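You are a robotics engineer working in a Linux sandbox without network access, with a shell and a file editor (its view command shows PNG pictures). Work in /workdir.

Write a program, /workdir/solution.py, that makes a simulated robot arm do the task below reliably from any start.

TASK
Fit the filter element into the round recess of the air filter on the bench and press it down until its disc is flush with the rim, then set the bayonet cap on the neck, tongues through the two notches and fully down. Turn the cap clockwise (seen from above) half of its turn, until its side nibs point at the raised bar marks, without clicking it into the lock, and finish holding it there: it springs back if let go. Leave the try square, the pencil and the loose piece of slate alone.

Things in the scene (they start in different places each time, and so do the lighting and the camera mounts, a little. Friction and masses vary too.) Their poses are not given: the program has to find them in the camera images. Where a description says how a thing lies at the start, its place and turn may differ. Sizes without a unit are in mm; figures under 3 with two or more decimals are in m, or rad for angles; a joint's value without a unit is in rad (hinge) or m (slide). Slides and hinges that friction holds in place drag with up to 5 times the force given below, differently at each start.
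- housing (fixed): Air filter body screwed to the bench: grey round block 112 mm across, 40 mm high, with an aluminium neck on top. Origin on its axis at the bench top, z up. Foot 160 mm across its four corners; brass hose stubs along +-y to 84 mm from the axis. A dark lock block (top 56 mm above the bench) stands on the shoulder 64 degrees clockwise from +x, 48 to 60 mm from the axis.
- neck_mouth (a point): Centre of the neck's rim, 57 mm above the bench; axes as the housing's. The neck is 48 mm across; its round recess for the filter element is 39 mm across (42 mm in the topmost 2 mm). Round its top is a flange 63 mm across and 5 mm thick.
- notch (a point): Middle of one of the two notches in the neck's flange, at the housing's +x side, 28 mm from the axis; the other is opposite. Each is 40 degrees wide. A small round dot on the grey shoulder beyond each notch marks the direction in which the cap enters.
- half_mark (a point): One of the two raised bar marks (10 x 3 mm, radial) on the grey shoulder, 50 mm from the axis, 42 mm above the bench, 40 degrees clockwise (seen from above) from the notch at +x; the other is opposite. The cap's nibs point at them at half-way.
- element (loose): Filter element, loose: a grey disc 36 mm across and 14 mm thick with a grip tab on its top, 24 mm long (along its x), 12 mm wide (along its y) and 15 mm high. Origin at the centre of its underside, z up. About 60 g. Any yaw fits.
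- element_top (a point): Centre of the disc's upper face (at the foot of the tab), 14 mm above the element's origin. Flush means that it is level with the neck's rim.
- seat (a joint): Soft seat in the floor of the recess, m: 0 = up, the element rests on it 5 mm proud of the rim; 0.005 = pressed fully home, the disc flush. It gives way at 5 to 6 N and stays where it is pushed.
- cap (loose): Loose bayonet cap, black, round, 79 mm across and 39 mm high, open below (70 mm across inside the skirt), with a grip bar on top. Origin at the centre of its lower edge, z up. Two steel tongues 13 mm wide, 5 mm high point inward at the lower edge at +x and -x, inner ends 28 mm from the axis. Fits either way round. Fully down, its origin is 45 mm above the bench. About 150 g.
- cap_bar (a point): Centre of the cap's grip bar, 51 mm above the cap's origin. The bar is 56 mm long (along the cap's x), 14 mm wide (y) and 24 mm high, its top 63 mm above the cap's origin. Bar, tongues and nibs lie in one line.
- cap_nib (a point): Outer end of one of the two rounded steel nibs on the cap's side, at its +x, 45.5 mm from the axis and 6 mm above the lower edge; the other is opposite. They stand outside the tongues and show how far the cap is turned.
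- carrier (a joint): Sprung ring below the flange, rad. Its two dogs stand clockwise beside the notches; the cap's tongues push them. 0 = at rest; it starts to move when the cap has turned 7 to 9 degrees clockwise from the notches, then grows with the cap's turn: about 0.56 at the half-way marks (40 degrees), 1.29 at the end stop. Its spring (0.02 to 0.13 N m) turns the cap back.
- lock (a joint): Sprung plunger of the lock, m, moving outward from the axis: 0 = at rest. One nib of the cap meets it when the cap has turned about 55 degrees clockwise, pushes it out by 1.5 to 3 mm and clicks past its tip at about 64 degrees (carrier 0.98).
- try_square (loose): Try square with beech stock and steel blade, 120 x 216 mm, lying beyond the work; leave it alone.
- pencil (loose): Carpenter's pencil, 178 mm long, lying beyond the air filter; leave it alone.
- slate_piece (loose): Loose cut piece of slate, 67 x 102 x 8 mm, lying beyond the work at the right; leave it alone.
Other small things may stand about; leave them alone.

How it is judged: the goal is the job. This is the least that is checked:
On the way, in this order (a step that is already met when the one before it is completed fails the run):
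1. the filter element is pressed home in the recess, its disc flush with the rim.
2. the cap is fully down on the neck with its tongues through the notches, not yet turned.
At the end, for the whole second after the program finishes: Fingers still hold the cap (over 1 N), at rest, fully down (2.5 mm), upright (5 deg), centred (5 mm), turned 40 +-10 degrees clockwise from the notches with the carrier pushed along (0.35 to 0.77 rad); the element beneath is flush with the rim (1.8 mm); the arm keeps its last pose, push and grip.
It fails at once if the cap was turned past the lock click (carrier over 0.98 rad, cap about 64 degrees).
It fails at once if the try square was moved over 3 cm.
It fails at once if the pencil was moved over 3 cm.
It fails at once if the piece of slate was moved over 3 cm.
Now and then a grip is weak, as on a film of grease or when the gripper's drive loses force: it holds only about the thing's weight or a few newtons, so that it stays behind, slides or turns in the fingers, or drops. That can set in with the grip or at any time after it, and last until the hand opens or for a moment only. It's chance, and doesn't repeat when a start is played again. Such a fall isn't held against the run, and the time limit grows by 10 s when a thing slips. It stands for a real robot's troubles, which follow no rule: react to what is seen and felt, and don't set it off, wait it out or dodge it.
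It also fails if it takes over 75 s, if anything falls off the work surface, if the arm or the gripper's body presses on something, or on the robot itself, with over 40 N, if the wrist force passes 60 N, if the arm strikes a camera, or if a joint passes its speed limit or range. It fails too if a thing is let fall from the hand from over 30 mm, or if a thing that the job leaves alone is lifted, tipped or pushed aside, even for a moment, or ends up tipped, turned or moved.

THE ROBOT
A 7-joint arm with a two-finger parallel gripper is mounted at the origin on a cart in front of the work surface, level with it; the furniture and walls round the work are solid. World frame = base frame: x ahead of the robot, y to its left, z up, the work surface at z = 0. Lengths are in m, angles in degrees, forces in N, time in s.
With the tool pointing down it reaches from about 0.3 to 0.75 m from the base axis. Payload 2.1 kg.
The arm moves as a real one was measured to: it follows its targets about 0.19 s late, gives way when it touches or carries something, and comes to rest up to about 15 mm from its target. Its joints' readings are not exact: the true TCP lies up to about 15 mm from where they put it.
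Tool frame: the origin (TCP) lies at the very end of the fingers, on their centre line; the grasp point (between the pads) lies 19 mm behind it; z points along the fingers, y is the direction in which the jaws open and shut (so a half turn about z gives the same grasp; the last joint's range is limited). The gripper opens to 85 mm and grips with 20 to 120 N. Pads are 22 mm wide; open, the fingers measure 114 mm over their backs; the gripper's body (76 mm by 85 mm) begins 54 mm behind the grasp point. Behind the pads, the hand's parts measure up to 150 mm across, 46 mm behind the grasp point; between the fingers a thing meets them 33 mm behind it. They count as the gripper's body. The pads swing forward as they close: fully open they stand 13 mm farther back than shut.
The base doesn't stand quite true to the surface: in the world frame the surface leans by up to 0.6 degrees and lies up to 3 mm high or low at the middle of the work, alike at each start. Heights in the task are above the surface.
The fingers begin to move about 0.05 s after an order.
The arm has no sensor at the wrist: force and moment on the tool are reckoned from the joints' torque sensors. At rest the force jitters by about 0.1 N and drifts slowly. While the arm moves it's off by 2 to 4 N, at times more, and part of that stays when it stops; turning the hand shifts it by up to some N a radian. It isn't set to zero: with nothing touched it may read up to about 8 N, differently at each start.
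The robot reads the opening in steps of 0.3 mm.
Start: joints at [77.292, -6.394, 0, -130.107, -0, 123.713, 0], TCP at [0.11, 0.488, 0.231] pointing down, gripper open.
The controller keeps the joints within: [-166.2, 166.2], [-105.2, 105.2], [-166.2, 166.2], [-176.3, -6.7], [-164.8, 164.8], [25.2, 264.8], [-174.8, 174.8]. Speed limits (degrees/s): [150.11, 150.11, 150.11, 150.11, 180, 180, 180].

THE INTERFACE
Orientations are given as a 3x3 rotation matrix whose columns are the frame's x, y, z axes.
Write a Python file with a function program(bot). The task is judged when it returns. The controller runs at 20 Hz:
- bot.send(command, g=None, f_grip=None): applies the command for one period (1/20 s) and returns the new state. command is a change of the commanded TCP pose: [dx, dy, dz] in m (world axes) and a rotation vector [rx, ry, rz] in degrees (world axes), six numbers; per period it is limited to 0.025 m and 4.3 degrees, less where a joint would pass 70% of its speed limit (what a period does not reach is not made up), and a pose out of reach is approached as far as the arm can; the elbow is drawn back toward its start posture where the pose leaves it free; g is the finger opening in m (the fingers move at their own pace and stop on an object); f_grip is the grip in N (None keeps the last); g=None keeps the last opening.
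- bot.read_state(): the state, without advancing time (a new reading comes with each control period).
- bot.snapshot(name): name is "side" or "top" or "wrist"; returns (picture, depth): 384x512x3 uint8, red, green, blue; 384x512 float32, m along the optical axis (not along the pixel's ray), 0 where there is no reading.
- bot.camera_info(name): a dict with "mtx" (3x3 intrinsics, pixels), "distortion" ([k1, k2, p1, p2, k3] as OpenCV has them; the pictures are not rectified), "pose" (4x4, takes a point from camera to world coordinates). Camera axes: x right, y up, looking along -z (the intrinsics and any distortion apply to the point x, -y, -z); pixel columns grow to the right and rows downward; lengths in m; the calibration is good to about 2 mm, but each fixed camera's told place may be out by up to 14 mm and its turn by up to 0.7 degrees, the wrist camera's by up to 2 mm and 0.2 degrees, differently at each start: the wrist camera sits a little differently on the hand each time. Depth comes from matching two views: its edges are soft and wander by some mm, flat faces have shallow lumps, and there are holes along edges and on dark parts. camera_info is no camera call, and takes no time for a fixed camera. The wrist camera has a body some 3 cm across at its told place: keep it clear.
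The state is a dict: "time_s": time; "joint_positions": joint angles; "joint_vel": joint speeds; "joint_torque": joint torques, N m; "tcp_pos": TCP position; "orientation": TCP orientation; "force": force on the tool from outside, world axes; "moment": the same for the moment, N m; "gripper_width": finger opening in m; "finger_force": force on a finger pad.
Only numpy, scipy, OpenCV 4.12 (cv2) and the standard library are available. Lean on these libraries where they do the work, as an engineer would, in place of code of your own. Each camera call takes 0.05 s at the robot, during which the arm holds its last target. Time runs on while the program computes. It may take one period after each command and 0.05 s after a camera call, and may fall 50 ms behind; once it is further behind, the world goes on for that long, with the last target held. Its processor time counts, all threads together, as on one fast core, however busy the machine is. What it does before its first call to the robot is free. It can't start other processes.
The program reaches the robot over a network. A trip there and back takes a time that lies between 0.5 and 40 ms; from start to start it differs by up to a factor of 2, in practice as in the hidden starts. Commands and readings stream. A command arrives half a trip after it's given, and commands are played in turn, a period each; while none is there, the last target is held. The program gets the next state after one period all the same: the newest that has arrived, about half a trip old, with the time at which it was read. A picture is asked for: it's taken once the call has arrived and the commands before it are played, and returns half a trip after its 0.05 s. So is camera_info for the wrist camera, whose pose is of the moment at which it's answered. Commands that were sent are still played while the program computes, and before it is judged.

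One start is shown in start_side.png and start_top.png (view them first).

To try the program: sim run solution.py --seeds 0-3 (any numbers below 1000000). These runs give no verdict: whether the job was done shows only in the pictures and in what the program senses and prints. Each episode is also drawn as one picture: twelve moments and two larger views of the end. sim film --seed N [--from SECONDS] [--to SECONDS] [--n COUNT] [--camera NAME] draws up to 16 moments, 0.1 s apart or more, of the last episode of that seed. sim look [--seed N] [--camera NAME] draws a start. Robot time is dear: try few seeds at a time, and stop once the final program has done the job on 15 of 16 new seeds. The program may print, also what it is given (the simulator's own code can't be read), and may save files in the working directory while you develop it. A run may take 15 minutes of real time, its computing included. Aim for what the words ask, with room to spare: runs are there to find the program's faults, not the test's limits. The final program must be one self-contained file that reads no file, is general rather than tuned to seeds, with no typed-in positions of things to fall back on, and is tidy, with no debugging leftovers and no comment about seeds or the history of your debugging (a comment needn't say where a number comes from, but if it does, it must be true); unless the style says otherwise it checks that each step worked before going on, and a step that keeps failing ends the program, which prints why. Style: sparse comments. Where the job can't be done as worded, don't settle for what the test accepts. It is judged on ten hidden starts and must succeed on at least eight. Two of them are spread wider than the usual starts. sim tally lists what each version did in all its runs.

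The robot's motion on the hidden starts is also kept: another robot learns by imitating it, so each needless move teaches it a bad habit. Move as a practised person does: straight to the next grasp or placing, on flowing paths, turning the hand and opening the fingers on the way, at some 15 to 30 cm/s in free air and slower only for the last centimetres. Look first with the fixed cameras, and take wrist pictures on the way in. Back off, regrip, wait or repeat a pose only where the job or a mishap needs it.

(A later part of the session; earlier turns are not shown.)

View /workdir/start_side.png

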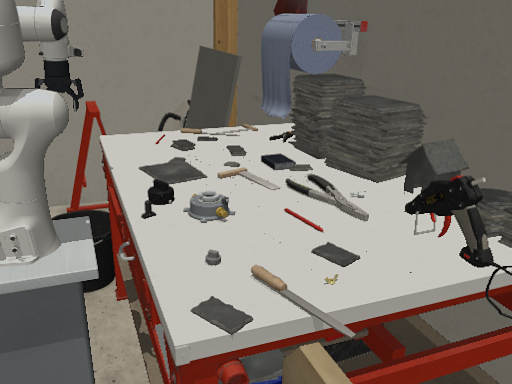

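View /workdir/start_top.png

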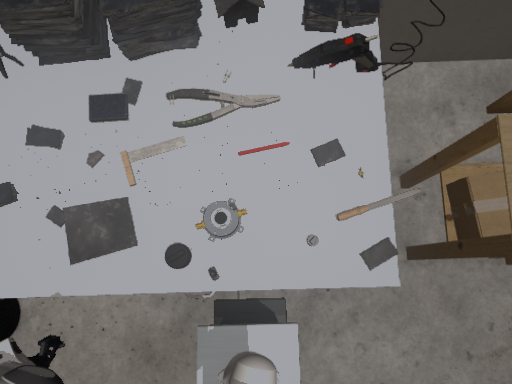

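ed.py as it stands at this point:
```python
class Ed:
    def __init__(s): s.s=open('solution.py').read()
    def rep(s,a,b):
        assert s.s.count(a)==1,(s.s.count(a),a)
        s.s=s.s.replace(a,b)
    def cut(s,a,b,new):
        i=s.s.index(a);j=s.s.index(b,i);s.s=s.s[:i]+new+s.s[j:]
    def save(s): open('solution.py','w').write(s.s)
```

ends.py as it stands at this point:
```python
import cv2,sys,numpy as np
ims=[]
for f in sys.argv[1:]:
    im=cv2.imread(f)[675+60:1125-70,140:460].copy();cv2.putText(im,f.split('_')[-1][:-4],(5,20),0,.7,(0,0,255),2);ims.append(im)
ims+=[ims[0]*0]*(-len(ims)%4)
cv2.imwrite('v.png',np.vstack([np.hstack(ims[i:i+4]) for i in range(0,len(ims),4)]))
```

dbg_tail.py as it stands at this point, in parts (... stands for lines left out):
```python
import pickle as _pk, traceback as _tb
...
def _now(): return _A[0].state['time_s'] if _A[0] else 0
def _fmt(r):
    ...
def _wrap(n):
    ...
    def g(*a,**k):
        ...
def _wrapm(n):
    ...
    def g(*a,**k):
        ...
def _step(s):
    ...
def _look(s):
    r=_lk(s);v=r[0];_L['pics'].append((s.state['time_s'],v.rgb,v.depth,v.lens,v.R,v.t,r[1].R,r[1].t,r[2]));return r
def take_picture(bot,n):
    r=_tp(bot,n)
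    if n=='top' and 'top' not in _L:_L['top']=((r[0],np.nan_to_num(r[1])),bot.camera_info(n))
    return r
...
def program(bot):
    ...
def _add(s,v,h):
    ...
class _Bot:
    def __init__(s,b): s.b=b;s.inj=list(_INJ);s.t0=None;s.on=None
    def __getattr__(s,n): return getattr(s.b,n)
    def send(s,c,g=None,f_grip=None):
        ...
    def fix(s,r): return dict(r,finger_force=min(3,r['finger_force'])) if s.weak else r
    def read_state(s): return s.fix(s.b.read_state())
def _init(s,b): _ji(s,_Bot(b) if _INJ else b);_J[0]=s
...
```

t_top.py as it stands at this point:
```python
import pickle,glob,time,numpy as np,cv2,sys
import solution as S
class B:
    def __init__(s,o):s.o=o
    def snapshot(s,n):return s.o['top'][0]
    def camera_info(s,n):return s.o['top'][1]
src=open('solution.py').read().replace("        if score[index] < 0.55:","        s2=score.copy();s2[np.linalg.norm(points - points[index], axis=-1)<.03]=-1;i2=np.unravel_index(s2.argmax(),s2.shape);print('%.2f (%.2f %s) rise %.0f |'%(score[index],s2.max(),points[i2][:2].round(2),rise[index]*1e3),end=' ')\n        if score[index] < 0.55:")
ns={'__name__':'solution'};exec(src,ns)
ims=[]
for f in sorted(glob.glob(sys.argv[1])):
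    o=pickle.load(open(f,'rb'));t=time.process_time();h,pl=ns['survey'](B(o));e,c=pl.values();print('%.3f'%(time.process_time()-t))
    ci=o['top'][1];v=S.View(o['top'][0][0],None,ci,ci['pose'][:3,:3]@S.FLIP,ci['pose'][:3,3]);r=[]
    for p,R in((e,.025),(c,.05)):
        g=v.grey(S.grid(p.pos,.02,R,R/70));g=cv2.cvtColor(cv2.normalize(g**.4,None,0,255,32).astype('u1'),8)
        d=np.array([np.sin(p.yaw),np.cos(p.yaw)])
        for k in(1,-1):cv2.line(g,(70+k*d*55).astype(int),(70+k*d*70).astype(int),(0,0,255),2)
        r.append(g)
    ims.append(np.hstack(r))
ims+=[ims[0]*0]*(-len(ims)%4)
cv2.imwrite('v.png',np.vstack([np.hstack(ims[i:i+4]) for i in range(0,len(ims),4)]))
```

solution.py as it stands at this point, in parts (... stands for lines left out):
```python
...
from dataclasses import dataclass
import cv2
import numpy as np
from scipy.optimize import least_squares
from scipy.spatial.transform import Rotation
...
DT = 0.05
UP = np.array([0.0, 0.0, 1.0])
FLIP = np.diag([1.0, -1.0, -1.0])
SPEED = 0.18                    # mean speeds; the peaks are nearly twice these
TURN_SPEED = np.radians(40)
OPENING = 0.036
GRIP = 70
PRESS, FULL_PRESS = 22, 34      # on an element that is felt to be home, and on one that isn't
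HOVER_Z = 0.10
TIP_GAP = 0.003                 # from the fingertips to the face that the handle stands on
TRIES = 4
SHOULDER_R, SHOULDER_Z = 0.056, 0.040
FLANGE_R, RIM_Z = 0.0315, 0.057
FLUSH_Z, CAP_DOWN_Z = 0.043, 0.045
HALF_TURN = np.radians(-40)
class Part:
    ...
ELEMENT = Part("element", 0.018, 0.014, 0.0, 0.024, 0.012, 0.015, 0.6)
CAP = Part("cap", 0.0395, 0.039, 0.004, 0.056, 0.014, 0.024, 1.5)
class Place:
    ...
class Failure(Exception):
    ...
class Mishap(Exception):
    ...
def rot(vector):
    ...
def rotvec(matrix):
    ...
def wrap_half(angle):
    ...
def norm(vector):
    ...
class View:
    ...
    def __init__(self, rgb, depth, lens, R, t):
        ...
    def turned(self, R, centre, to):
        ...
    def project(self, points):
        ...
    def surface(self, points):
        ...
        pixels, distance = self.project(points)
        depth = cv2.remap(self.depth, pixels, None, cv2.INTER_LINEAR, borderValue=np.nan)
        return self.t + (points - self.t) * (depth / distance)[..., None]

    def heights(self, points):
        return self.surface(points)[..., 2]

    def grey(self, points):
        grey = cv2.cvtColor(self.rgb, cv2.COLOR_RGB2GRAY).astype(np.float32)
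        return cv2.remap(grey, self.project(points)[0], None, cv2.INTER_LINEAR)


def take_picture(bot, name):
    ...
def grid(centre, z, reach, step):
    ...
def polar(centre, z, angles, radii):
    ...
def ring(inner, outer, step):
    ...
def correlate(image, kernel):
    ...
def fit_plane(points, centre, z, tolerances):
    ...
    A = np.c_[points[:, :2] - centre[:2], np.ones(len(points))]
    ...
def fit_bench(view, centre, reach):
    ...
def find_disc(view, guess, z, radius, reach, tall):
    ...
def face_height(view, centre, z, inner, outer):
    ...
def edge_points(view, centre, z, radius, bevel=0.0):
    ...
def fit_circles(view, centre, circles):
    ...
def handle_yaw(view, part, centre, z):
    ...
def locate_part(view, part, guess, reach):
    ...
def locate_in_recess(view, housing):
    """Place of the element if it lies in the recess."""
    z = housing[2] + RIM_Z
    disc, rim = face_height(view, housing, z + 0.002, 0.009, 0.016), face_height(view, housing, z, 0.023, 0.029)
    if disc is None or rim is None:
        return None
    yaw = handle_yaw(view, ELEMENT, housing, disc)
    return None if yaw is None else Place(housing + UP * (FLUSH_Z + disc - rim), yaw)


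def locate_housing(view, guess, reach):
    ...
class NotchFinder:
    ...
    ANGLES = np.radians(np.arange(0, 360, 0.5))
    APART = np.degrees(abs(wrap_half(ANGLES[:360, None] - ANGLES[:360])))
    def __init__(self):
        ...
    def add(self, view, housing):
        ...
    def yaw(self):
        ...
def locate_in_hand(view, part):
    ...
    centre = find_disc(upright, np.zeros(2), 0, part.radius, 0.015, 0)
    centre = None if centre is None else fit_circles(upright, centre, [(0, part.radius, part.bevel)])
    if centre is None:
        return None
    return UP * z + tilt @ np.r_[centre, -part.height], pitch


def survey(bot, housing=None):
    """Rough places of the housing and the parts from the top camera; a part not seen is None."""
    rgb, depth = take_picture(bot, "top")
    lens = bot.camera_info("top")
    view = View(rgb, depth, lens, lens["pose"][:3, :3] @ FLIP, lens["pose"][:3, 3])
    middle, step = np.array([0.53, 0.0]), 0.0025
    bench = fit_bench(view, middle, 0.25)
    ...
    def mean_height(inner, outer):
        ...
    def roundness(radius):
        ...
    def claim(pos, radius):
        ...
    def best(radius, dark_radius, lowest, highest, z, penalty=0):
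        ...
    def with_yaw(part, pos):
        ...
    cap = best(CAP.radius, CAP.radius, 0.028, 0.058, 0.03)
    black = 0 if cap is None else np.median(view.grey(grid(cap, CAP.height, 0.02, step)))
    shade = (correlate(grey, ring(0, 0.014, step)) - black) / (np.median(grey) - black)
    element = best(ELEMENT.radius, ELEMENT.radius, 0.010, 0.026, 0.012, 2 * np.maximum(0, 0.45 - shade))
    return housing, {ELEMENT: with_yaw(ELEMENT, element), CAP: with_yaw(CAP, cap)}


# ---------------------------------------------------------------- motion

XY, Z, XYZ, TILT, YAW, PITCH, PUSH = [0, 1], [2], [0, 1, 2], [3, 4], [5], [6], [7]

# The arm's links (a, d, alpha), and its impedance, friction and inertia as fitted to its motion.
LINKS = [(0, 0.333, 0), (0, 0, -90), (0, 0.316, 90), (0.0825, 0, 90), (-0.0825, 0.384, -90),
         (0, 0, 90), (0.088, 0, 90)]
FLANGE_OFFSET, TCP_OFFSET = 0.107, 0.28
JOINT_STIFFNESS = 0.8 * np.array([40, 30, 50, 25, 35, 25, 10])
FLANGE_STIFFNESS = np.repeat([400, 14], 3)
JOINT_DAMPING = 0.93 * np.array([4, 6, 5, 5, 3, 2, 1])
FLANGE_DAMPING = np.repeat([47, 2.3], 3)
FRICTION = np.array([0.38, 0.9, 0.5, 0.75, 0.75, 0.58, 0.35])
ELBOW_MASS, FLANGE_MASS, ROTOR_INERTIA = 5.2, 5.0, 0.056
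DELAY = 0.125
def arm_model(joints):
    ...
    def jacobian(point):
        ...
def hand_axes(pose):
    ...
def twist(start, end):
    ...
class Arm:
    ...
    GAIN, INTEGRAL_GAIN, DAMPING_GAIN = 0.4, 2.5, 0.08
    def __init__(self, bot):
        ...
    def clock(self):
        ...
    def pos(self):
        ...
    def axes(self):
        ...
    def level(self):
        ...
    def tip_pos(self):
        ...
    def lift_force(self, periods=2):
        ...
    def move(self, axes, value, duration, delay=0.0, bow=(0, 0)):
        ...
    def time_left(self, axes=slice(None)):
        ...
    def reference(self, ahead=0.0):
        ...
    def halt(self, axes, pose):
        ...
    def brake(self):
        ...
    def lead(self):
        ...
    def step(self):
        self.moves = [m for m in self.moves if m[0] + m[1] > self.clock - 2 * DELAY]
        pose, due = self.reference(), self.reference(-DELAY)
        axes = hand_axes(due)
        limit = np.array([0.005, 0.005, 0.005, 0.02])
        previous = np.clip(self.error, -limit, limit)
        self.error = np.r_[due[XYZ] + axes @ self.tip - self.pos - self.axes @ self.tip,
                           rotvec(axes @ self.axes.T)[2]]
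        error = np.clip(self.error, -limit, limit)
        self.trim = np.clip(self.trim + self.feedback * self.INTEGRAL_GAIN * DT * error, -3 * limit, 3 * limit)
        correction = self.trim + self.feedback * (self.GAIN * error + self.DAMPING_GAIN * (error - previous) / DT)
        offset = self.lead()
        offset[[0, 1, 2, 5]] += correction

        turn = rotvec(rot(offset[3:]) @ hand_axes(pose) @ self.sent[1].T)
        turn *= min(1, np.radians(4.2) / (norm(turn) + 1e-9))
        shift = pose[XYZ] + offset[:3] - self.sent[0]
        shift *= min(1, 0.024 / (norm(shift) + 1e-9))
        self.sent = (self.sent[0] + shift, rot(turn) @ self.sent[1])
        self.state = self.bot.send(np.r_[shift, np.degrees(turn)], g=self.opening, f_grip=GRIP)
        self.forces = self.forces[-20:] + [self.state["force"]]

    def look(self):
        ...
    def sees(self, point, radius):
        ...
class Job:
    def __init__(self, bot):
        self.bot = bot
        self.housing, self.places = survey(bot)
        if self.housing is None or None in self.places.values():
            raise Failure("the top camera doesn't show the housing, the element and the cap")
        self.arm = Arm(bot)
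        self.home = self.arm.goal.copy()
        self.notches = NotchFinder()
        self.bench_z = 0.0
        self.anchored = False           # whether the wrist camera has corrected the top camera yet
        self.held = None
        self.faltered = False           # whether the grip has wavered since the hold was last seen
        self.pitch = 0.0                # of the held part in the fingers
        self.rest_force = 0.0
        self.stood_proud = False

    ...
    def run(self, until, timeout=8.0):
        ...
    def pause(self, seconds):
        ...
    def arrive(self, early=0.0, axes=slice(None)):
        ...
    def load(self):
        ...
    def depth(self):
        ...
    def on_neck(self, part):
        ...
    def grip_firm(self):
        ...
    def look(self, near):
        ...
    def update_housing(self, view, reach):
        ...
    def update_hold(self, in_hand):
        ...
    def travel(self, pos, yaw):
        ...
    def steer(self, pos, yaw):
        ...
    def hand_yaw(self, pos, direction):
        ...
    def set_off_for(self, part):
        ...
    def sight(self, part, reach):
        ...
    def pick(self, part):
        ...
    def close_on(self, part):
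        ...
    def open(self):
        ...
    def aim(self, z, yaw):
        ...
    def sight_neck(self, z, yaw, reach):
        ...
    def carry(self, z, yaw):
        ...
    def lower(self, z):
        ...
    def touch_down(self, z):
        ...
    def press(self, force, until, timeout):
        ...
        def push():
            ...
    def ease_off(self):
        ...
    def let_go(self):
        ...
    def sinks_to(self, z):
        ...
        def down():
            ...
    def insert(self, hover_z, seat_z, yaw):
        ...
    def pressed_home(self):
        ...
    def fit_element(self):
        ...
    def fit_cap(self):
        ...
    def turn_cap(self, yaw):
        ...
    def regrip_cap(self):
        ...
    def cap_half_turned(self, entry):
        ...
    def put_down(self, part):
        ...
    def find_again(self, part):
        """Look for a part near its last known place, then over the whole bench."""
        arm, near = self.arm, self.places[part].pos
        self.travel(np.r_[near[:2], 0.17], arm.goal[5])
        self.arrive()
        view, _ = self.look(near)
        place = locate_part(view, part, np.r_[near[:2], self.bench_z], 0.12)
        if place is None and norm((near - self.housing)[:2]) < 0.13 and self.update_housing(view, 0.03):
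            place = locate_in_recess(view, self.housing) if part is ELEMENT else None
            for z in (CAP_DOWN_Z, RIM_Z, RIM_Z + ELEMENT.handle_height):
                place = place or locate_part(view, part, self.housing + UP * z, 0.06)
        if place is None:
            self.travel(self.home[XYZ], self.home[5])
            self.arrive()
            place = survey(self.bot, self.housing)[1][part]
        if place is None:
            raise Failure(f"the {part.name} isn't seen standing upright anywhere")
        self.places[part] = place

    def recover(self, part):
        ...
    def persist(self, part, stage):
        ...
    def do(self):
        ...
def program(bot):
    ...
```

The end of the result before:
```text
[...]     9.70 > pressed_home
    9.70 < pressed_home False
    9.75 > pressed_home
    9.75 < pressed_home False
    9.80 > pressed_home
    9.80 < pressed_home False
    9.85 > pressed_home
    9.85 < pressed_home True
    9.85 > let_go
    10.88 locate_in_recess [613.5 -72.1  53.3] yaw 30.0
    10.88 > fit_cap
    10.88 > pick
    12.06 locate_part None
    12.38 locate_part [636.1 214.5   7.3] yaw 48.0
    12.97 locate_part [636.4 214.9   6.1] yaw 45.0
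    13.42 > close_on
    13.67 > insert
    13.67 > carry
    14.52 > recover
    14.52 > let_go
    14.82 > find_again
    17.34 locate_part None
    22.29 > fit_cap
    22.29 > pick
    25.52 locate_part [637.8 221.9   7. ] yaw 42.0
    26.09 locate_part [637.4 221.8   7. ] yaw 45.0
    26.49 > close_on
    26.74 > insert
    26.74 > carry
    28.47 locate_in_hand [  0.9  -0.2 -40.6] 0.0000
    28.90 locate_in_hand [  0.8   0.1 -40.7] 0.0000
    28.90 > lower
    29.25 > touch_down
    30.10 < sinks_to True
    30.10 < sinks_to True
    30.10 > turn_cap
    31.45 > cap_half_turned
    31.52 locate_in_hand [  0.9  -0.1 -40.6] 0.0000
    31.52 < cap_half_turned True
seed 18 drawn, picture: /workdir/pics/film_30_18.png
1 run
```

```bash
cd /workdir; python3 - <<'E'
from ed import Ed
e=Ed();rep=e.rep
e.cut("    def grey(self","def take_picture",'''    def colours(self, points):
        return cv2.remap(self.rgb, self.project(points)[0], None, cv2.INTER_LINEAR).astype(np.float32)

    def grey(self, points):
        return cv2.cvtColor(self.colours(points), cv2.COLOR_RGB2GRAY)


''')
e.cut("def survey(","# ---------------------------------------------------------------- motion",'''class TopView:
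    """Rough places from the top camera, by round outlines and by height over the bench."""
    MIDDLE, STEP = np.array([0.53, 0.0]), 0.0025

    def __init__(self, bot):
        rgb, depth = take_picture(bot, "top")
        lens = bot.camera_info("top")
        view = View(rgb, depth, lens, lens["pose"][:3, :3] @ FLIP, lens["pose"][:3, 3])
        bench = fit_bench(view, self.MIDDLE, 0.25)
        if bench is None:
            raise Failure("the top camera doesn't show the bench")
        self.view = view.turned(rot(np.cross(bench[0], UP)), np.r_[self.MIDDLE, bench[1]], np.r_[self.MIDDLE, 0])
        self.points = grid(self.MIDDLE, 0.02, 0.48, self.STEP)[70:-65]
        height = self.view.heights(self.points)
        self.known = np.isfinite(height)
        self.height = np.where(self.known, np.clip(height, -0.01, 0.07), 0)
        self.colours = self.view.colours(self.points)
        self.grey = cv2.cvtColor(self.colours, cv2.COLOR_RGB2GRAY)
        slope = np.array(np.gradient(cv2.GaussianBlur(np.log(self.grey + 10), (0, 0), 0.8)))
        self.slope = slope / (np.hypot(*slope) + 0.02)
        reach = np.hypot(self.points[..., 0], self.points[..., 1])
        self.free = (reach > 0.28) & (reach < 0.8)

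    def rule_out(self, pos, radius):
        self.free &= np.hypot(self.points[..., 0] - pos[0], self.points[..., 1] - pos[1]) > radius + 0.03

    def mean_height(self, inner, outer):
        kernel = ring(inner, outer, self.STEP)
        return correlate(self.height, kernel) / (correlate(self.known, kernel) + 1e-3)

    def roundness(self, radius):
        kernel = ring(radius - self.STEP, radius + self.STEP, self.STEP)
        outward = grid((0, 0), 0, len(kernel) // 2 * self.STEP, self.STEP) / radius
        return sum(correlate(self.slope[i], kernel * outward[..., i]) for i in range(2))

    def best(self, radius, outline, rises, penalty=0):
        """The thing with a dark circle (radius, height) whose mean rise over the bench is in a range."""
        rise = self.mean_height(0, 0.75 * radius) - self.mean_height(radius + 0.008, radius + 0.018)
        misfit = abs(rise - np.clip(rise, *rises)) / rises[0]
        score = np.where(self.free, self.roundness(outline[0]) - misfit - penalty, -1)
        index = np.unravel_index(score.argmax(), score.shape)
        if score[index] < 0.45:
            return None
        point, camera = self.points[index], self.view.t
        self.rule_out(point, radius)
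        return (camera + (point - camera) * (camera[2] - outline[1]) / (camera[2] - point[2])) * [1, 1, 0]

    def with_yaw(self, part, pos):
        if pos is None:
            return None
        patch = grid(pos, part.height + part.handle_height / 2, part.radius, 0.001)
        inner = np.linalg.norm(patch[..., :2] - pos[:2], axis=-1) < part.radius - 0.008
        gx, gy = np.gradient(cv2.GaussianBlur(self.view.grey(patch), (0, 0), 1))
        return Place(pos, np.angle(-((gx + 1j * gy)[inner] ** 2).sum()) / 2)

    def housing(self):
        return self.best(SHOULDER_R, (0.019, 0.05), (0.032, 0.055))

    def parts(self):
        cap = self.best(CAP.radius, (CAP.radius, 0.03), (0.028, 0.058))
        # The element is neither near black, like the cap, nor coloured.
        black = 0 if cap is None else np.median(self.view.grey(grid(cap, CAP.height, 0.02, self.STEP)))
        disc = ring(0, 0.014, self.STEP)
        shade = (correlate(self.grey, disc) - black) / (np.median(self.grey) - black)
        warmth = np.log((self.colours[..., 0] + 10) / (self.colours[..., 2] + 10))
        tint = abs(correlate(warmth - np.median(warmth), disc))
        penalty = 2 * np.maximum(0, 0.45 - shade) + 2 * np.maximum(0, tint - 0.25)
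        element = self.best(ELEMENT.radius, (ELEMENT.radius, 0.012), (0.010, 0.026), penalty)
        return {ELEMENT: self.with_yaw(ELEMENT, element), CAP: self.with_yaw(CAP, cap)}


''')
rep("        self.housing, self.places = survey(bot)\n","        top = TopView(bot)\n        self.housing = top.housing()\n        self.places = top.parts()\n")
rep("            place = survey(self.bot, self.housing)[1][part]\n","""            top = TopView(self.bot)
            top.rule_out(self.housing, SHOULDER_R)
            top.rule_out(near, 0)
            place = top.parts()[part]
""")
e.save()
s=open('t_top.py').read()
s=s.replace("if score[index] < 0.55:","if score[index] < 0.45:").replace("norm(points - points[index]","norm(self.points - self.points[index]").replace(",points[i2]",",self.points[i2]").replace("h,pl=ns['survey'](B(o));","tv=ns['TopView'](B(o));tv.housing();pl=tv.parts();").replace("ns={","src=src.replace('        return {ELEMENT: self','        i=np.unravel_index(np.linalg.norm(self.points[...,:2]-element[:2],axis=-1).argmin(),tint.shape);print(\"shade %.2f tint %.2f\"%(shade[i],tint[i]),end=\" \")\\n        return {ELEMENT: self')\nns={")
open('t_top.py','w').write(s)
d=open('dbg_tail.py').read().replace("'survey',","").replace("'load',","'load','pressed_home',");open('dbg_tail.py','w').write(d)
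E
python3 t_top.py 'd/[gr]*.pkl' | cut -d'|' -f3-
```

```text
 0.81 (0.44 [0.31 0.11]) rise 18 | shade 0.42 tint 0.04 0.166
 0.85 (0.55 [0.31 0.11]) rise 18 | shade 0.44 tint 0.05 0.151
 0.81 (0.48 [0.29 0.11]) rise 16 | shade 0.39 tint 0.08 0.155
 0.79 (0.59 [0.31 0.09]) rise 14 | shade 0.62 tint 0.20 0.145
 0.83 (0.54 [0.3 0.1]) rise 17 | shade 0.52 tint 0.23 0.178
 0.82 (0.48 [0.32 0.12]) rise 16 | shade 0.58 tint 0.15 0.180
 0.80 (0.44 [0.31 0.1 ]) rise 20 | shade 0.51 tint 0.04 0.179
 0.76 (0.53 [0.33 0.09]) rise 15 | shade 0.43 tint 0.04 0.179
 0.78 (0.47 [0.31 0.12]) rise 20 | shade 0.41 tint 0.01 0.182
 0.87 (0.49 [0.31 0.1 ]) rise 20 | shade 0.45 tint 0.09 0.177
 0.85 (0.53 [0.29 0.11]) rise 21 | shade 0.49 tint 0.12 0.182
 0.83 (0.53 [0.3  0.09]) rise 14 | shade 0.49 tint 0.03 0.183
 0.86 (0.47 [0.3 0.1]) rise 14 | shade 0.47 tint 0.14 0.185
 0.81 (0.48 [0.29 0.11]) rise 15 | shade 0.39 tint 0.08 0.186
 0.84 (0.55 [0.32 0.1 ]) rise 14 | shade 0.49 tint 0.05 0.182
 0.81 (0.44 [0.31 0.11]) rise 15 | shade 0.41 tint 0.05 0.139
 0.79 (0.59 [0.31 0.09]) rise 14 | shade 0.62 tint 0.20 0.155
 0.83 (0.54 [0.3 0.1]) rise 16 | shade 0.52 tint 0.23 0.156
 0.75 (0.51 [0.31 0.12]) rise 16 | shade 0.38 tint 0.06 0.152
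 0.82 (0.48 [0.32 0.12]) rise 15 | shade 0.58 tint 0.15 0.155
 0.80 (0.44 [0.31 0.1 ]) rise 19 | shade 0.51 tint 0.04 0.153
 0.73 (0.45 [0.3  0.12]) rise 15 | shade 0.59 tint 0.11 0.159
 0.78 (0.47 [0.31 0.12]) rise 20 | shade 0.41 tint 0.01 0.172
 0.77 (0.43 [0.29 0.12]) rise 16 | shade 0.40 tint 0.06 0.160
 0.87 (0.49 [0.31 0.1 ]) rise 20 | shade 0.45 tint 0.09 0.167
 0.85 (0.53 [0.29 0.11]) rise 21 | shade 0.49 tint 0.12 0.170
 0.71 (0.52 [ 0.49 -0.3 ]) rise 20 | shade 0.37 tint 0.02 0.164
 0.83 (0.52 [0.3  0.09]) rise 13 | shade 0.49 tint 0.03 0.190
```

```bash
cd /workdir; sed -i 's/tint - 0.25/tint - 0.28/' solution.py; wc -l solution.py; awk 'length>112{print FILENAME": "FNR": "length}' solution.py; sed -n '1,50p;/^# -* the job/,$p' solution.py
```

```text
998 solution.py
solution.py: 336: 113
solution.py: 545: 114
solution.py: 632: 121
"""Press the filter element into the air filter, set the bayonet cap on and hold it half turned."""
from dataclasses import dataclass

import cv2
import numpy as np
from scipy.optimize import least_squares
from scipy.spatial.transform import Rotation

cv2.setNumThreads(1)

DT = 0.05
UP = np.array([0.0, 0.0, 1.0])
FLIP = np.diag([1.0, -1.0, -1.0])
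SPEED = 0.18                    # mean speeds; the peaks are nearly twice these
TURN_SPEED = np.radians(40)
OPENING = 0.036
GRIP = 70
PRESS, FULL_PRESS = 22, 34      # on an element that is felt to be home, and on one that isn't
HOVER_Z = 0.10
TIP_GAP = 0.003                 # from the fingertips to the face that the handle stands on
TRIES = 4

SHOULDER_R, SHOULDER_Z = 0.056, 0.040
FLANGE_R, RIM_Z = 0.0315, 0.057
FLUSH_Z, CAP_DOWN_Z = 0.043, 0.045
HALF_TURN = np.radians(-40)


@dataclass(frozen=True)
class Part:
    name: str
    radius: float
    height: float
    bevel: float
    handle_length: float
    handle_width: float
    handle_height: float
    weight: float


ELEMENT = Part("element", 0.018, 0.014, 0.0, 0.024, 0.012, 0.015, 0.6)
CAP = Part("cap", 0.0395, 0.039, 0.004, 0.056, 0.014, 0.024, 1.5)


@dataclass
class Place:
    """Centre of a thing's underside, and the direction of its x axis up to a half turn."""
    pos: np.ndarray
    yaw: float

# ---------------------------------------------------------------- the job

class Job:
    def __init__(self, bot):
        self.bot = bot
        top = TopView(bot)
        self.housing = top.housing()
        self.places = top.parts()
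        if self.housing is None or None in self.places.values():
            raise Failure("the top camera doesn't show the housing, the element and the cap")
        self.arm = Arm(bot)
        self.home = self.arm.goal.copy()
        self.notches = NotchFinder()
        self.bench_z = 0.0
        self.anchored = False           # whether the wrist camera has corrected the top camera yet
        self.held = None
        self.faltered = False           # whether the grip has wavered since the hold was last seen
        self.pitch = 0.0                # of the held part in the fingers
        self.rest_force = 0.0
        self.stood_proud = False

    # -- waiting and sensing

    def run(self, until, timeout=8.0):
        end = self.arm.clock + timeout
        while not until():
            if self.arm.clock > end - DT / 2:
                return False
            self.arm.step()
            if self.held and not self.grip_firm():
                self.faltered = True
            if self.held and self.arm.state["gripper_width"] < self.held.handle_width / 2:
                part, self.held = self.held, None
                self.places[part].pos = self.arm.pos * [1, 1, 0]
                raise Mishap(f"the {part.name} slipped out of the fingers")
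        return True

    def pause(self, seconds):
        self.run(lambda: False, seconds)

    def arrive(self, early=0.0, axes=slice(None)):
        self.run(lambda: self.arm.time_left(axes) <= early)

    def load(self):
        return self.arm.lift_force() - self.rest_force

    def depth(self):
        """Height of the steered point over the housing's foot."""
        return self.arm.tip_pos[2] - self.housing[2]

    def on_neck(self, part):
        offset = self.places[part].pos - self.housing
        return norm(offset[:2]) < 0.008 and 0.035 < offset[2] < RIM_Z - 0.005

    def grip_firm(self):
        state = self.arm.state
        return state["finger_force"] > GRIP / 2 and abs(state["gripper_width"] - self.held.handle_width + 0.0015) < 0.002

    def look(self, near):
        """Wrist views. A lean of the bench is taken for an error of the joints, and is undone."""
        view, in_hand, tcp = self.arm.look()
        bench = fit_bench(view, near, 0.12)
        if bench and bench[0][2] > np.cos(np.radians(4)):
            self.arm.move(TILT, np.cross(UP, bench[0])[:2], 0.7)
            self.bench_z = tcp[2] + bench[0] @ (np.r_[near[:2], bench[1]] - tcp)
        return view.turned(self.arm.level.T, tcp, tcp), in_hand

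    def update_housing(self, view, reach):
        housing = locate_housing(view, np.r_[self.housing[:2], self.bench_z], reach)
        if housing is not None:
            self.housing = housing
            self.notches.add(view, housing)
        return housing is not None

    def update_hold(self, in_hand):
        """Measure where the part sits in the fingers."""
        hold = locate_in_hand(in_hand, self.held)
        if hold:
            self.arm.tip, self.pitch = hold
            self.faltered = False
        return hold is not None

    # -- free motion

    def travel(self, pos, yaw):
        """Set off for a pose: upward first if it is higher, and round the arm's own base."""
        arm = self.arm
        start, way, rise = arm.goal[XY], pos[:2] - arm.goal[XY], pos[2] - arm.goal[2]
        middle = start + way / 2
        bow = middle / norm(middle) * max(0, min(0.37, norm(pos[:2])) - norm(middle))
        span = max(0.3 + norm(way) / SPEED, 0.2 + abs(yaw - arm.goal[5]) / TURN_SPEED)
        lift = 0.5 + 4.5 * abs(rise)
        delay = 0.3 * lift if rise > 0 else 0
        arm.move(Z, pos[2], lift if rise > 0 else max(span, lift))
        arm.move(YAW, yaw, span, delay)
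        arm.move(XY, pos[:2], span, delay, bow)

    def steer(self, pos, yaw):
        """Bend the moves under way to a corrected goal."""
        arm = self.arm
        left = arm.time_left(XY)
        arm.move(XY, pos[:2], max(left, 0.35 + norm(pos[:2] - arm.goal[XY]) / 0.08))
        arm.move(YAW, yaw, max(left, 0.35 + abs(yaw - arm.goal[5]) / TURN_SPEED))

    def hand_yaw(self, pos, direction):
        """The hand's yaw along a direction: little turning now and later, and room in the last joint."""
        bearing = np.arctan2(pos[1], pos[0])
        middle = np.clip(self.arm.goal[5] / 2, bearing - np.radians(20), bearing + np.radians(40))
        return middle + wrap_half(direction - middle)

    def set_off_for(self, part):
        place = self.places[part]
        self.arm.opening = OPENING
        z = max(HOVER_Z, place.pos[2] + part.height + part.handle_height + 0.035)
        self.travel(np.r_[place.pos[:2], z], self.hand_yaw(place.pos, place.yaw))

    # -- picking up

    def sight(self, part, reach):
        arm, guess = self.arm, self.places[part].pos
        view, _ = self.look(guess)
        if part is ELEMENT and self.on_neck(part):
            place = locate_in_recess(view, self.housing) if self.update_housing(view, reach) else None
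        else:
            z = guess[2] if guess[2] > self.bench_z + 0.025 else self.bench_z
            place = locate_part(view, part, np.r_[guess[:2], z], reach)
        if place is None:
            return False
        if not self.anchored:
            self.housing = self.housing + place.pos - guess
            self.places[CAP].pos += place.pos - guess
            self.anchored = True
        self.places[part] = place
        self.steer(place.pos, arm.goal[5] + wrap_half(place.yaw - arm.goal[5]))
        return True

    def pick(self, part):
        """Finish the approach that set_off_for began, and grip the handle."""
        arm = self.arm
        top = self.places[part].pos + UP * part.height
        self.run(lambda: arm.time_left(XY) < 0.4 or (arm.time_left(XY) < 0.8 and arm.sees(top, part.radius)))
        while not self.sight(part, 0.05):
            if arm.time_left(XYZ) == 0:
                raise Mishap(f"the wrist camera doesn't show the {part.name}")
            self.pause(0.25)
        self.arrive(0.6, XY + YAW)
        z = self.places[part].pos[2] + part.height + TIP_GAP
        arm.move(Z, z, 0.75 + 6 * (arm.goal[2] - z))
        self.pause(0.5)
        if self.sight(part, 0.015):
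            arm.move(Z, self.places[part].pos[2] + part.height + TIP_GAP, arm.time_left(Z))
        self.rest_force = arm.lift_force(8)
        self.run(lambda: self.load() > 12 or
                 (arm.time_left(XYZ) < 0.1 and norm(arm.pos - arm.goal[XYZ]) < 0.004), 2.0)
        if self.load() > 12:
            raise Mishap(f"the fingers met something on the way to the {part.name}")
        self.close_on(part)

    def close_on(self, part):
        arm = self.arm
        for _ in range(2):
            self.held, arm.opening = part, 0.0
            if self.run(self.grip_firm, 0.7):
                arm.tip, self.pitch = -UP * (part.height + TIP_GAP), 0.0
                return
            print(f"The grip on the {part.name} is weak; gripping again.")
            self.open()
        raise Mishap(f"the fingers got no firm grip on the {part.name}")

    def open(self):
        self.held, self.arm.opening = None, OPENING
        self.run(lambda: self.arm.state["gripper_width"] > 0.75 * OPENING, 0.6)

    # -- placing

    def aim(self, z, yaw):
        """TCP position that puts the held part's underside at height z on the housing's axis."""
        return self.housing + UP * z - rot(UP * yaw) @ rot([0, self.arm.goal[6], 0]) @ self.arm.tip

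    def sight_neck(self, z, yaw, reach):
        """Correct the aim by a picture of the held part and the housing. True if both were seen."""
        arm = self.arm
        view, in_hand = self.look(self.housing)
        seen = [self.update_hold(in_hand), self.update_housing(view, reach)]
        arm.move(PITCH, -self.pitch, 0.4 + abs(arm.goal[6] + self.pitch) / TURN_SPEED)
        self.steer(self.aim(z, yaw), yaw)
        arm.move(Z, self.aim(z, yaw)[2], 0.5)
        return all(seen)

    def carry(self, z, yaw):
        """Bring the held part over the neck, with its underside at height z."""
        arm = self.arm
        arm.move(PUSH, -self.held.weight, 0.2)
        self.travel(self.aim(z, yaw), yaw)
        self.run(lambda: arm.time_left(XY) < 0.3 or
                 (arm.time_left(XY) < 0.6 and arm.sees(self.housing + UP * SHOULDER_Z, 0.01)))
        self.sight_neck(z, yaw, 0.05)
        for _ in range(3):
            self.pause(0.2)
            self.arrive(0.15, XY + YAW + PITCH)
            if self.sight_neck(z, yaw, 0.03):
                return
        raise Mishap(f"the wrist camera doesn't show the {self.held.name} over the neck")

    def lower(self, z):
        """Lower the held part through the rim's level until it is borne, which should be at height z."""
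        arm, yaw = self.arm, self.arm.goal[5]
        above = self.aim(RIM_Z + 0.004, yaw)[2]
        arm.move(Z, above, 0.65 + 8 * (arm.goal[2] - above))
        self.arrive(0.55, Z)
        if self.faltered and self.grip_firm():
            self.sight_neck(RIM_Z + 0.004, yaw, 0.01)
        self.arrive(0.15, XY + PITCH)
        self.run(lambda: norm(arm.error[:2]) < 0.002, 0.8)
        self.touch_down(self.aim(z, yaw)[2])

    def touch_down(self, z):
        arm = self.arm
        self.rest_force = arm.lift_force(8)
        arm.move(Z, z - 0.003, 0.45 + abs(arm.goal[2] - z) / 0.04)
        self.run(lambda: self.load() > 5 or arm.time_left(Z) == 0)
        arm.halt(Z, arm.reference())
        arm.feedback[XYZ] = 0

    def press(self, force, until, timeout):
        """Push down with a force, following the part as it gives way."""
        arm = self.arm

        def push():
            arm.goal[7] = min(arm.goal[7] + np.clip(0.12 * (force - self.load()), -2, 1.2), 1.5 * force + 10)
            return until()
        return self.run(push, timeout)

    def ease_off(self):
        arm = self.arm
        arm.move(PUSH, 0, 0.25)
        if not arm.feedback[2]:
            arm.move(Z, arm.pos[2], 0.25)
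            self.pause(0.25)

    def let_go(self):
        arm = self.arm
        self.ease_off()
        self.open()
        arm.tip = np.zeros(3)
        arm.feedback[:] = 1
        arm.move(PITCH, 0, 0.5 + abs(arm.goal[6]) / TURN_SPEED)

    def sinks_to(self, z):
        """Press lightly, and tell whether the held part gets down to height z."""
        def down():
            return self.depth() < z + 0.002 and self.load() > 4

        if self.press(9, down, 0.6):
            return True
        self.update_hold(self.look(self.housing)[1])
        return self.press(12, down, 0.7)

    def insert(self, hover_z, seat_z, yaw):
        """Carry the held part to the neck and let it down onto its seat."""
        arm = self.arm
        for nudge in (0, 1, -1):
            self.carry(hover_z, yaw + nudge * np.radians(4) * (self.held is CAP))
            self.lower(seat_z)
            if self.sinks_to(seat_z):
                self.places[self.held] = Place(self.housing + UP * seat_z, arm.goal[5])
                return
            print(f"The {self.held.name} caught on the neck; lifting it to aim again.")
            self.ease_off()
            arm.feedback[:] = 1
        raise Mishap(f"the {self.held.name} keeps catching on the neck")

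    # -- the two stages

    def pressed_home(self):
        deep = self.depth() < FLUSH_Z + 0.0015 and not self.stood_proud
        return self.load() > (PRESS if deep else FULL_PRESS)

    def fit_element(self):
        arm = self.arm
        self.pick(ELEMENT)
        if self.on_neck(ELEMENT):
            self.touch_down(arm.goal[2] + 0.002)
        else:
            cap = self.places[CAP]
            self.insert(RIM_Z + 0.02, FLUSH_Z + 0.005, (arm.goal[5] + self.hand_yaw(cap.pos, cap.yaw)) / 2)
        self.press(FULL_PRESS + 6, self.pressed_home, 3)
        self.let_go()
        self.set_off_for(CAP)
        self.run(lambda: self.depth() > RIM_Z + 0.016, 1.5)
        view, _ = self.look(self.housing)
        self.update_housing(view, 0.015)
        place = locate_in_recess(view, self.housing)
        if place is None:
            raise Mishap("the element isn't seen in the recess")
        proud = place.pos[2] - self.housing[2] - FLUSH_Z
        if proud > 0.001:
            self.stood_proud = True
            raise Mishap(f"the element stands {1000 * proud:.1f} mm proud")
        if self.notches.yaw() is None:
            raise Mishap("the notches weren't seen")
        print(f"Element pressed home, {1000 * proud:+.1f} mm from the rim.")

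    def fit_cap(self):
        arm = self.arm
        self.pick(CAP)
        if self.on_neck(CAP):
            self.touch_down(arm.goal[2] + 0.002)
        else:
            yaw = self.hand_yaw(self.housing, self.notches.yaw())
            self.insert(RIM_Z + ELEMENT.handle_height + 0.015, CAP_DOWN_Z, yaw)
        entry = arm.goal[5] + wrap_half(self.notches.yaw() - arm.goal[5])
        if not self.grip_firm() or arm.tip[2] < -CAP.height - 0.012:
            print("The cap is badly held; gripping it again.")
            self.regrip_cap()
        for _ in range(TRIES):
            if not self.sinks_to(CAP_DOWN_Z):
                raise Mishap("the cap won't go fully down")
            self.turn_cap(entry + HALF_TURN)
            if self.cap_half_turned(entry):
                return
            print("The cap isn't held firmly at the marks; turning back to grip it again.")
            self.turn_cap(entry + HALF_TURN / 5)
            self.regrip_cap()
        raise Failure("the cap can't be held at the marks")

    def turn_cap(self, yaw):
        arm = self.arm
        arm.feedback[XY] = 1
        arm.move(XY, self.aim(CAP_DOWN_Z, yaw)[:2], 1.2)
        arm.move(YAW, yaw, 1.2)
        self.press(7, lambda: False, 1.2 + DELAY)

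    def regrip_cap(self):
        arm = self.arm
        self.let_go()
        arm.move(XYZ, self.housing + UP * (CAP_DOWN_Z + CAP.height + TIP_GAP), 0.5)
        self.run(lambda: arm.time_left() == 0 and norm(arm.error[:3]) < 0.002, 1.5)
        self.close_on(CAP)
        self.touch_down(arm.goal[2] + 0.002)

    def cap_half_turned(self, entry):
        arm = self.arm
        view, in_hand = self.look(self.housing)
        self.update_hold(in_hand)
        self.update_housing(view, 0.01)
        axes = arm.level.T @ arm.axes
        turn = wrap_half(np.arctan2(-axes[0, 1], axes[1, 1]) - entry)
        gap = self.depth() - CAP_DOWN_Z
        if not (self.grip_firm() and abs(turn - HALF_TURN) < np.radians(4) and gap < 0.002):
            return False
        print(f"Holding the cap at {-np.degrees(turn):.1f} degrees, {1000 * gap:+.1f} mm from fully down.")
        return True

    # -- recovery

    def put_down(self, part):
        """Set a badly held part back where it was picked up."""
        arm, spot = self.arm, self.places[part].pos
        self.travel(np.r_[spot[:2], RIM_Z + 0.03 - arm.tip[2]], arm.goal[5])
        self.arrive(0.3)
        arm.move(Z, spot[2] + 0.02 - arm.tip[2], 0.9)
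        self.arrive(0.3)
        self.touch_down(spot[2] - arm.tip[2] - 0.003)

    def find_again(self, part):
        """Look for a part near its last known place, then over the whole bench."""
        arm, near = self.arm, self.places[part].pos
        self.travel(np.r_[near[:2], 0.17], arm.goal[5])
        self.arrive()
        view, _ = self.look(near)
        place = locate_part(view, part, np.r_[near[:2], self.bench_z], 0.12)
        if place is None and norm((near - self.housing)[:2]) < 0.13 and self.update_housing(view, 0.03):
            place = locate_in_recess(view, self.housing) if part is ELEMENT else None
            for z in (CAP_DOWN_Z, RIM_Z, RIM_Z + ELEMENT.handle_height):
                place = place or locate_part(view, part, self.housing + UP * z, 0.06)
        if place is None:
            self.travel(self.home[XYZ], self.home[5])
            self.arrive()
            top = TopView(self.bot)
            top.rule_out(self.housing, SHOULDER_R)
            top.rule_out(near, 0)
            place = top.parts()[part]
        if place is None:
            raise Failure(f"the {part.name} isn't seen standing upright anywhere")
        self.places[part] = place

    def recover(self, part):
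        arm = self.arm
        arm.brake()
        try:
            if self.held and not self.on_neck(part):
                self.ease_off()
                arm.feedback[:] = 1
                self.put_down(part)
        except Mishap as mishap:
            print(f"Mishap: {mishap}.")
            arm.brake()
        self.let_go()
        self.find_again(part)
        self.set_off_for(part)

    def persist(self, part, stage):
        for attempt in range(TRIES):
            try:
                return stage()
            except Mishap as mishap:
                print(f"Mishap: {mishap}.")
            if attempt < TRIES - 1:
                self.recover(part)
        raise Failure(f"the {part.name} wasn't fitted in {TRIES} tries")

    def do(self):
        self.set_off_for(ELEMENT)
        self.persist(ELEMENT, self.fit_element)
        self.persist(CAP, self.fit_cap)


def program(bot):
    try:
        Job(bot).do()
    except Failure as reason:
        print(f"Stopped: {reason}.")
```

```bash
cd /workdir; python3 - <<'E'
from ed import Ed
e=Ed();rep=e.rep
rep('abs(state["gripper_width"] - self.held.handle_width + 0.0015) < 0.002','state["gripper_width"] < self.held.handle_width + 0.0005')
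rep("""        self.view = view.turned(rot(np.cross(bench[0], UP)), np.r_[self.MIDDLE, bench[1]], np.r_[self.MIDDLE, 0])
""","""        normal, z = bench
        self.view = view.turned(rot(np.cross(normal, UP)), np.r_[self.MIDDLE, z], np.r_[self.MIDDLE, 0])
""")
rep("""        correction = self.trim + self.feedback * (self.GAIN * error + self.DAMPING_GAIN * (error - previous) / DT)
""","""        rate = (error - previous) / DT
        correction = self.trim + self.feedback * (self.GAIN * error + self.DAMPING_GAIN * rate)
""")
rep("""    disc, rim = face_height(view, housing, z + 0.002, 0.009, 0.016), face_height(view, housing, z, 0.023, 0.029)
""","""    disc = face_height(view, housing, z + 0.002, 0.009, 0.016)
    rim = face_height(view, housing, z, 0.023, 0.029)
""")
e.save()
E
sim run solution.py --seeds 100-107 | tee f1.txt | grep -v -e printed: -e drawn; python3 ends.py $(grep -o '/workdir/pics/film[^ ]*' f1.txt)
```

View /workdir/v.png

```text
seed 100: ran (19.97 s, 0.12 s of it while the program computed)
  peaks (forces smoothed over 0.04 s; joint_speed as a share of its limit): {'wrist_N': 24.45, 'joint_speed': 0.33}
    Element pressed home, +0.2 mm from the rim.
    Holding the cap at 39.9 degrees, -0.2 mm from fully down.
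seed 101: ran (16.76 s, 0.11 s of it while the program computed)
  peaks (forces smoothed over 0.04 s; joint_speed as a share of its limit): {'wrist_N': 25.89, 'joint_speed': 0.38}
    Element pressed home, +0.2 mm from the rim.
    Holding the cap at 40.1 degrees, +0.0 mm from fully down.
seed 102: ran (17.24 s, 0.14 s of it while the program computed)
  peaks (forces smoothed over 0.04 s; joint_speed as a share of its limit): {'wrist_N': 28.54, 'joint_speed': 0.36}
    Element pressed home, +0.1 mm from the rim.
    Holding the cap at 39.9 degrees, +0.3 mm from fully down.
seed 103: ran (17.83 s, 0.12 s of it while the program computed)
  peaks (forces smoothed over 0.04 s; joint_speed as a share of its limit): {'wrist_N': 24.55, 'joint_speed': 0.35}
    Element pressed home, +0.1 mm from the rim.
    Holding the cap at 40.2 degrees, +0.1 mm from fully down.
seed 104: ran (18.96 s, 0.09 s of it while the program computed)
  peaks (forces smoothed over 0.04 s; joint_speed as a share of its limit): {'wrist_N': 23.82, 'joint_speed': 0.36}
    Element pressed home, +0.1 mm from the rim.
    Holding the cap at 40.4 degrees, +0.0 mm from fully down.
seed 105: ran (19.3 s, 0.12 s of it while the program computed)
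  peaks (forces smoothed over 0.04 s; joint_speed as a share of its limit): {'wrist_N': 25.31, 'joint_speed': 0.35}
    Mishap: the element slipped out of the fingers.
    Element pressed home, +0.2 mm from the rim.
    Holding the cap at 39.8 degrees, +0.2 mm from fully down.
seed 106: ran (18.94 s, 0.12 s of it while the program computed)
  peaks (forces smoothed over 0.04 s; joint_speed as a share of its limit): {'wrist_N': 28.24, 'joint_speed': 0.34}
    Element pressed home, +0.1 mm from the rim.
    The cap is badly held; gripping it again.
    Holding the cap at 40.1 degrees, -0.1 mm from fully down.
seed 107: ran (18.58 s, 0.11 s of it while the program computed)
  peaks (forces smoothed over 0.04 s; joint_speed as a share of its limit): {'wrist_N': 25.09, 'joint_speed': 0.38}
    Element pressed home, +0.1 mm from the rim.
    Holding the cap at 39.8 degrees, +0.2 mm from fully down.
8 run
```

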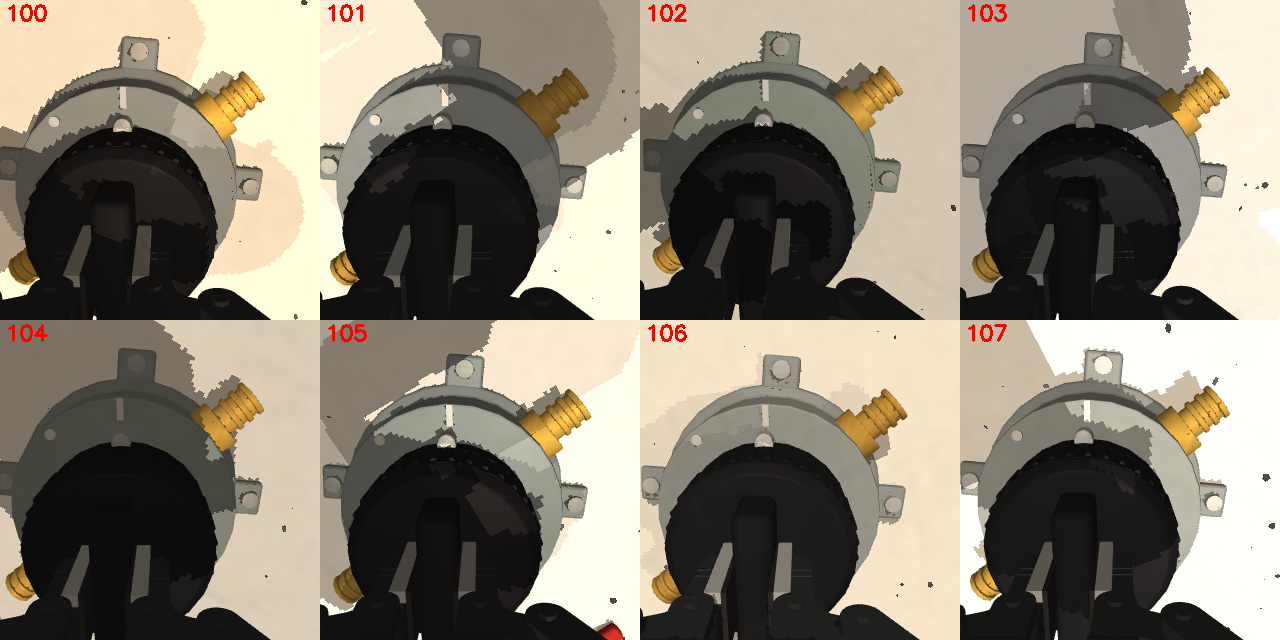

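```bash
cd /workdir; sim run solution.py --seeds 108-115 | tee f2.txt | grep -v -e printed: -e drawn; python3 ends.py $(grep -o '/workdir/pics/film[^ ]*' f2.txt); sim tally
```

View /workdir/v.png

```text
seed 108: ran (18.52 s, 0.1 s of it while the program computed)
  peaks (forces smoothed over 0.04 s; joint_speed as a share of its limit): {'wrist_N': 29.08, 'joint_speed': 0.34}
    Element pressed home, +0.1 mm from the rim.
    Holding the cap at 40.1 degrees, +0.1 mm from fully down.
seed 109: ran (18.7 s, 0.09 s of it while the program computed)
  peaks (forces smoothed over 0.04 s; joint_speed as a share of its limit): {'wrist_N': 25.47, 'joint_speed': 0.35}
    Element pressed home, +0.2 mm from the rim.
    Holding the cap at 40.2 degrees, +0.3 mm from fully down.
seed 110: ran (19.64 s, 0.11 s of it while the program computed)
  peaks (forces smoothed over 0.04 s; joint_speed as a share of its limit): {'wrist_N': 24.62, 'joint_speed': 0.34}
    Element pressed home, +0.1 mm from the rim.
    Holding the cap at 39.9 degrees, -0.2 mm from fully down.
seed 111: ran (20.27 s, 0.1 s of it while the program computed)
  peaks (forces smoothed over 0.04 s; joint_speed as a share of its limit): {'wrist_N': 24.41, 'joint_speed': 0.5}
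    Element pressed home, +0.1 mm from the rim.
    Holding the cap at 40.1 degrees, -0.2 mm from fully down.
seed 112: ran (18.8 s, 0.1 s of it while the program computed)
  peaks (forces smoothed over 0.04 s; joint_speed as a share of its limit): {'wrist_N': 26.86, 'joint_speed': 0.34}
    Element pressed home, +0.3 mm from the rim.
    Holding the cap at 40.1 degrees, +0.4 mm from fully down.
seed 113: ran (17.81 s, 0.11 s of it while the program computed)
  peaks (forces smoothed over 0.04 s; joint_speed as a share of its limit): {'wrist_N': 25.93, 'joint_speed': 0.35}
    Element pressed home, +0.2 mm from the rim.
    Holding the cap at 40.1 degrees, +0.0 mm from fully down.
seed 114: ran (20.57 s, 0.13 s of it while the program computed)
  peaks (forces smoothed over 0.04 s; joint_speed as a share of its limit): {'wrist_N': 25.34, 'joint_speed': 0.51}
    Element pressed home, +0.2 mm from the rim.
    Holding the cap at 40.0 degrees, +0.3 mm from fully down.
seed 115: ran (18.26 s, 0.12 s of it while the program computed)
  peaks (forces smoothed over 0.04 s; joint_speed as a share of its limit): {'wrist_N': 29.17, 'joint_speed': 0.34}
    Element pressed home, +0.2 mm from the rim.
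    Holding the cap at 40.0 degrees, +0.2 mm from fully down.
8 run
versions 1-2: 3 runs
version 3, grab.py: 10 runs, on seeds 2-11; peak wrist force 0 N, highest fall 0 mm, largest shift of a thing to be left alone 0 mm
version 4, dev.py: 1 runs, on seeds 2; peak wrist force 37 N, highest fall 0 mm, largest shift of a thing to be left alone 0 mm
version 5, dev.py: 1 runs, on seeds 3; peak wrist force 31 N, highest fall 0 mm, largest shift of a thing to be left alone 0 mm
version 6, dev.py: 3 runs, on seeds 4-6; peak wrist force 25 N, highest fall 0 mm, largest shift of a thing to be left alone 0 mm
version 7, dev.py: 6 runs, on seeds 7-12; peak wrist force 29 N, highest fall 0 mm, largest shift of a thing to be left alone 0 mm
version 8, dev.py: 1 runs, on seeds 13; peak wrist force 41 N, highest fall 35 mm, largest shift of a thing to be left alone 0 mm
version 9, dev.py: 1 runs, on seeds 14; peak wrist force 40 N, highest fall 44 mm, largest shift of a thing to be left alone 0 mm
version 10, dev.py: 1 runs, on seeds 15; peak wrist force 43 N, highest fall 20 mm, largest shift of a thing to be left alone 0 mm
version 11, dev.py: 1 runs, on seeds 16; peak wrist force 42 N, highest fall 70 mm, largest shift of a thing to be left alone 0 mm
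version 12, dev.py: 1 runs, on seeds 17; peak wrist force 41 N, highest fall 0 mm, largest shift of a thing to be left alone 0 mm
version 13, dev.py: 1 runs, on seeds 18; peak wrist force 23 N, highest fall 9 mm, largest shift of a thing to be left alone 0 mm
version 14, solution.py as it stands: 16 runs, on seeds 100-115; peak wrist force 29 N, highest fall 0 mm, largest shift of a thing to be left alone 0 mm
```

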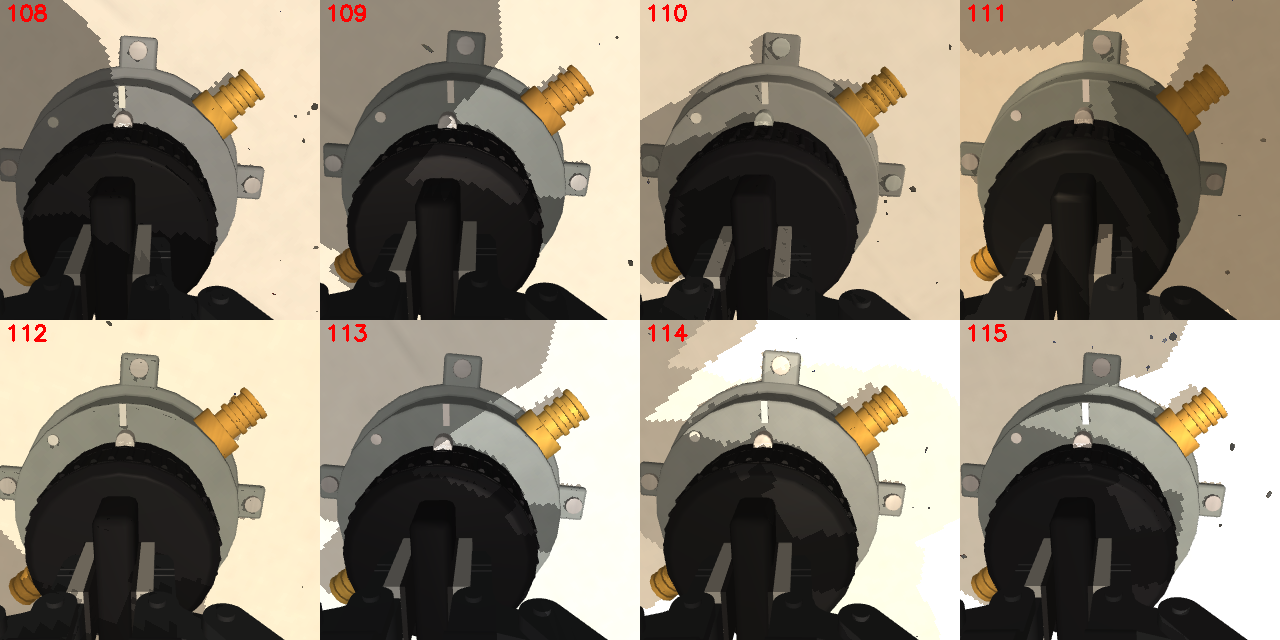

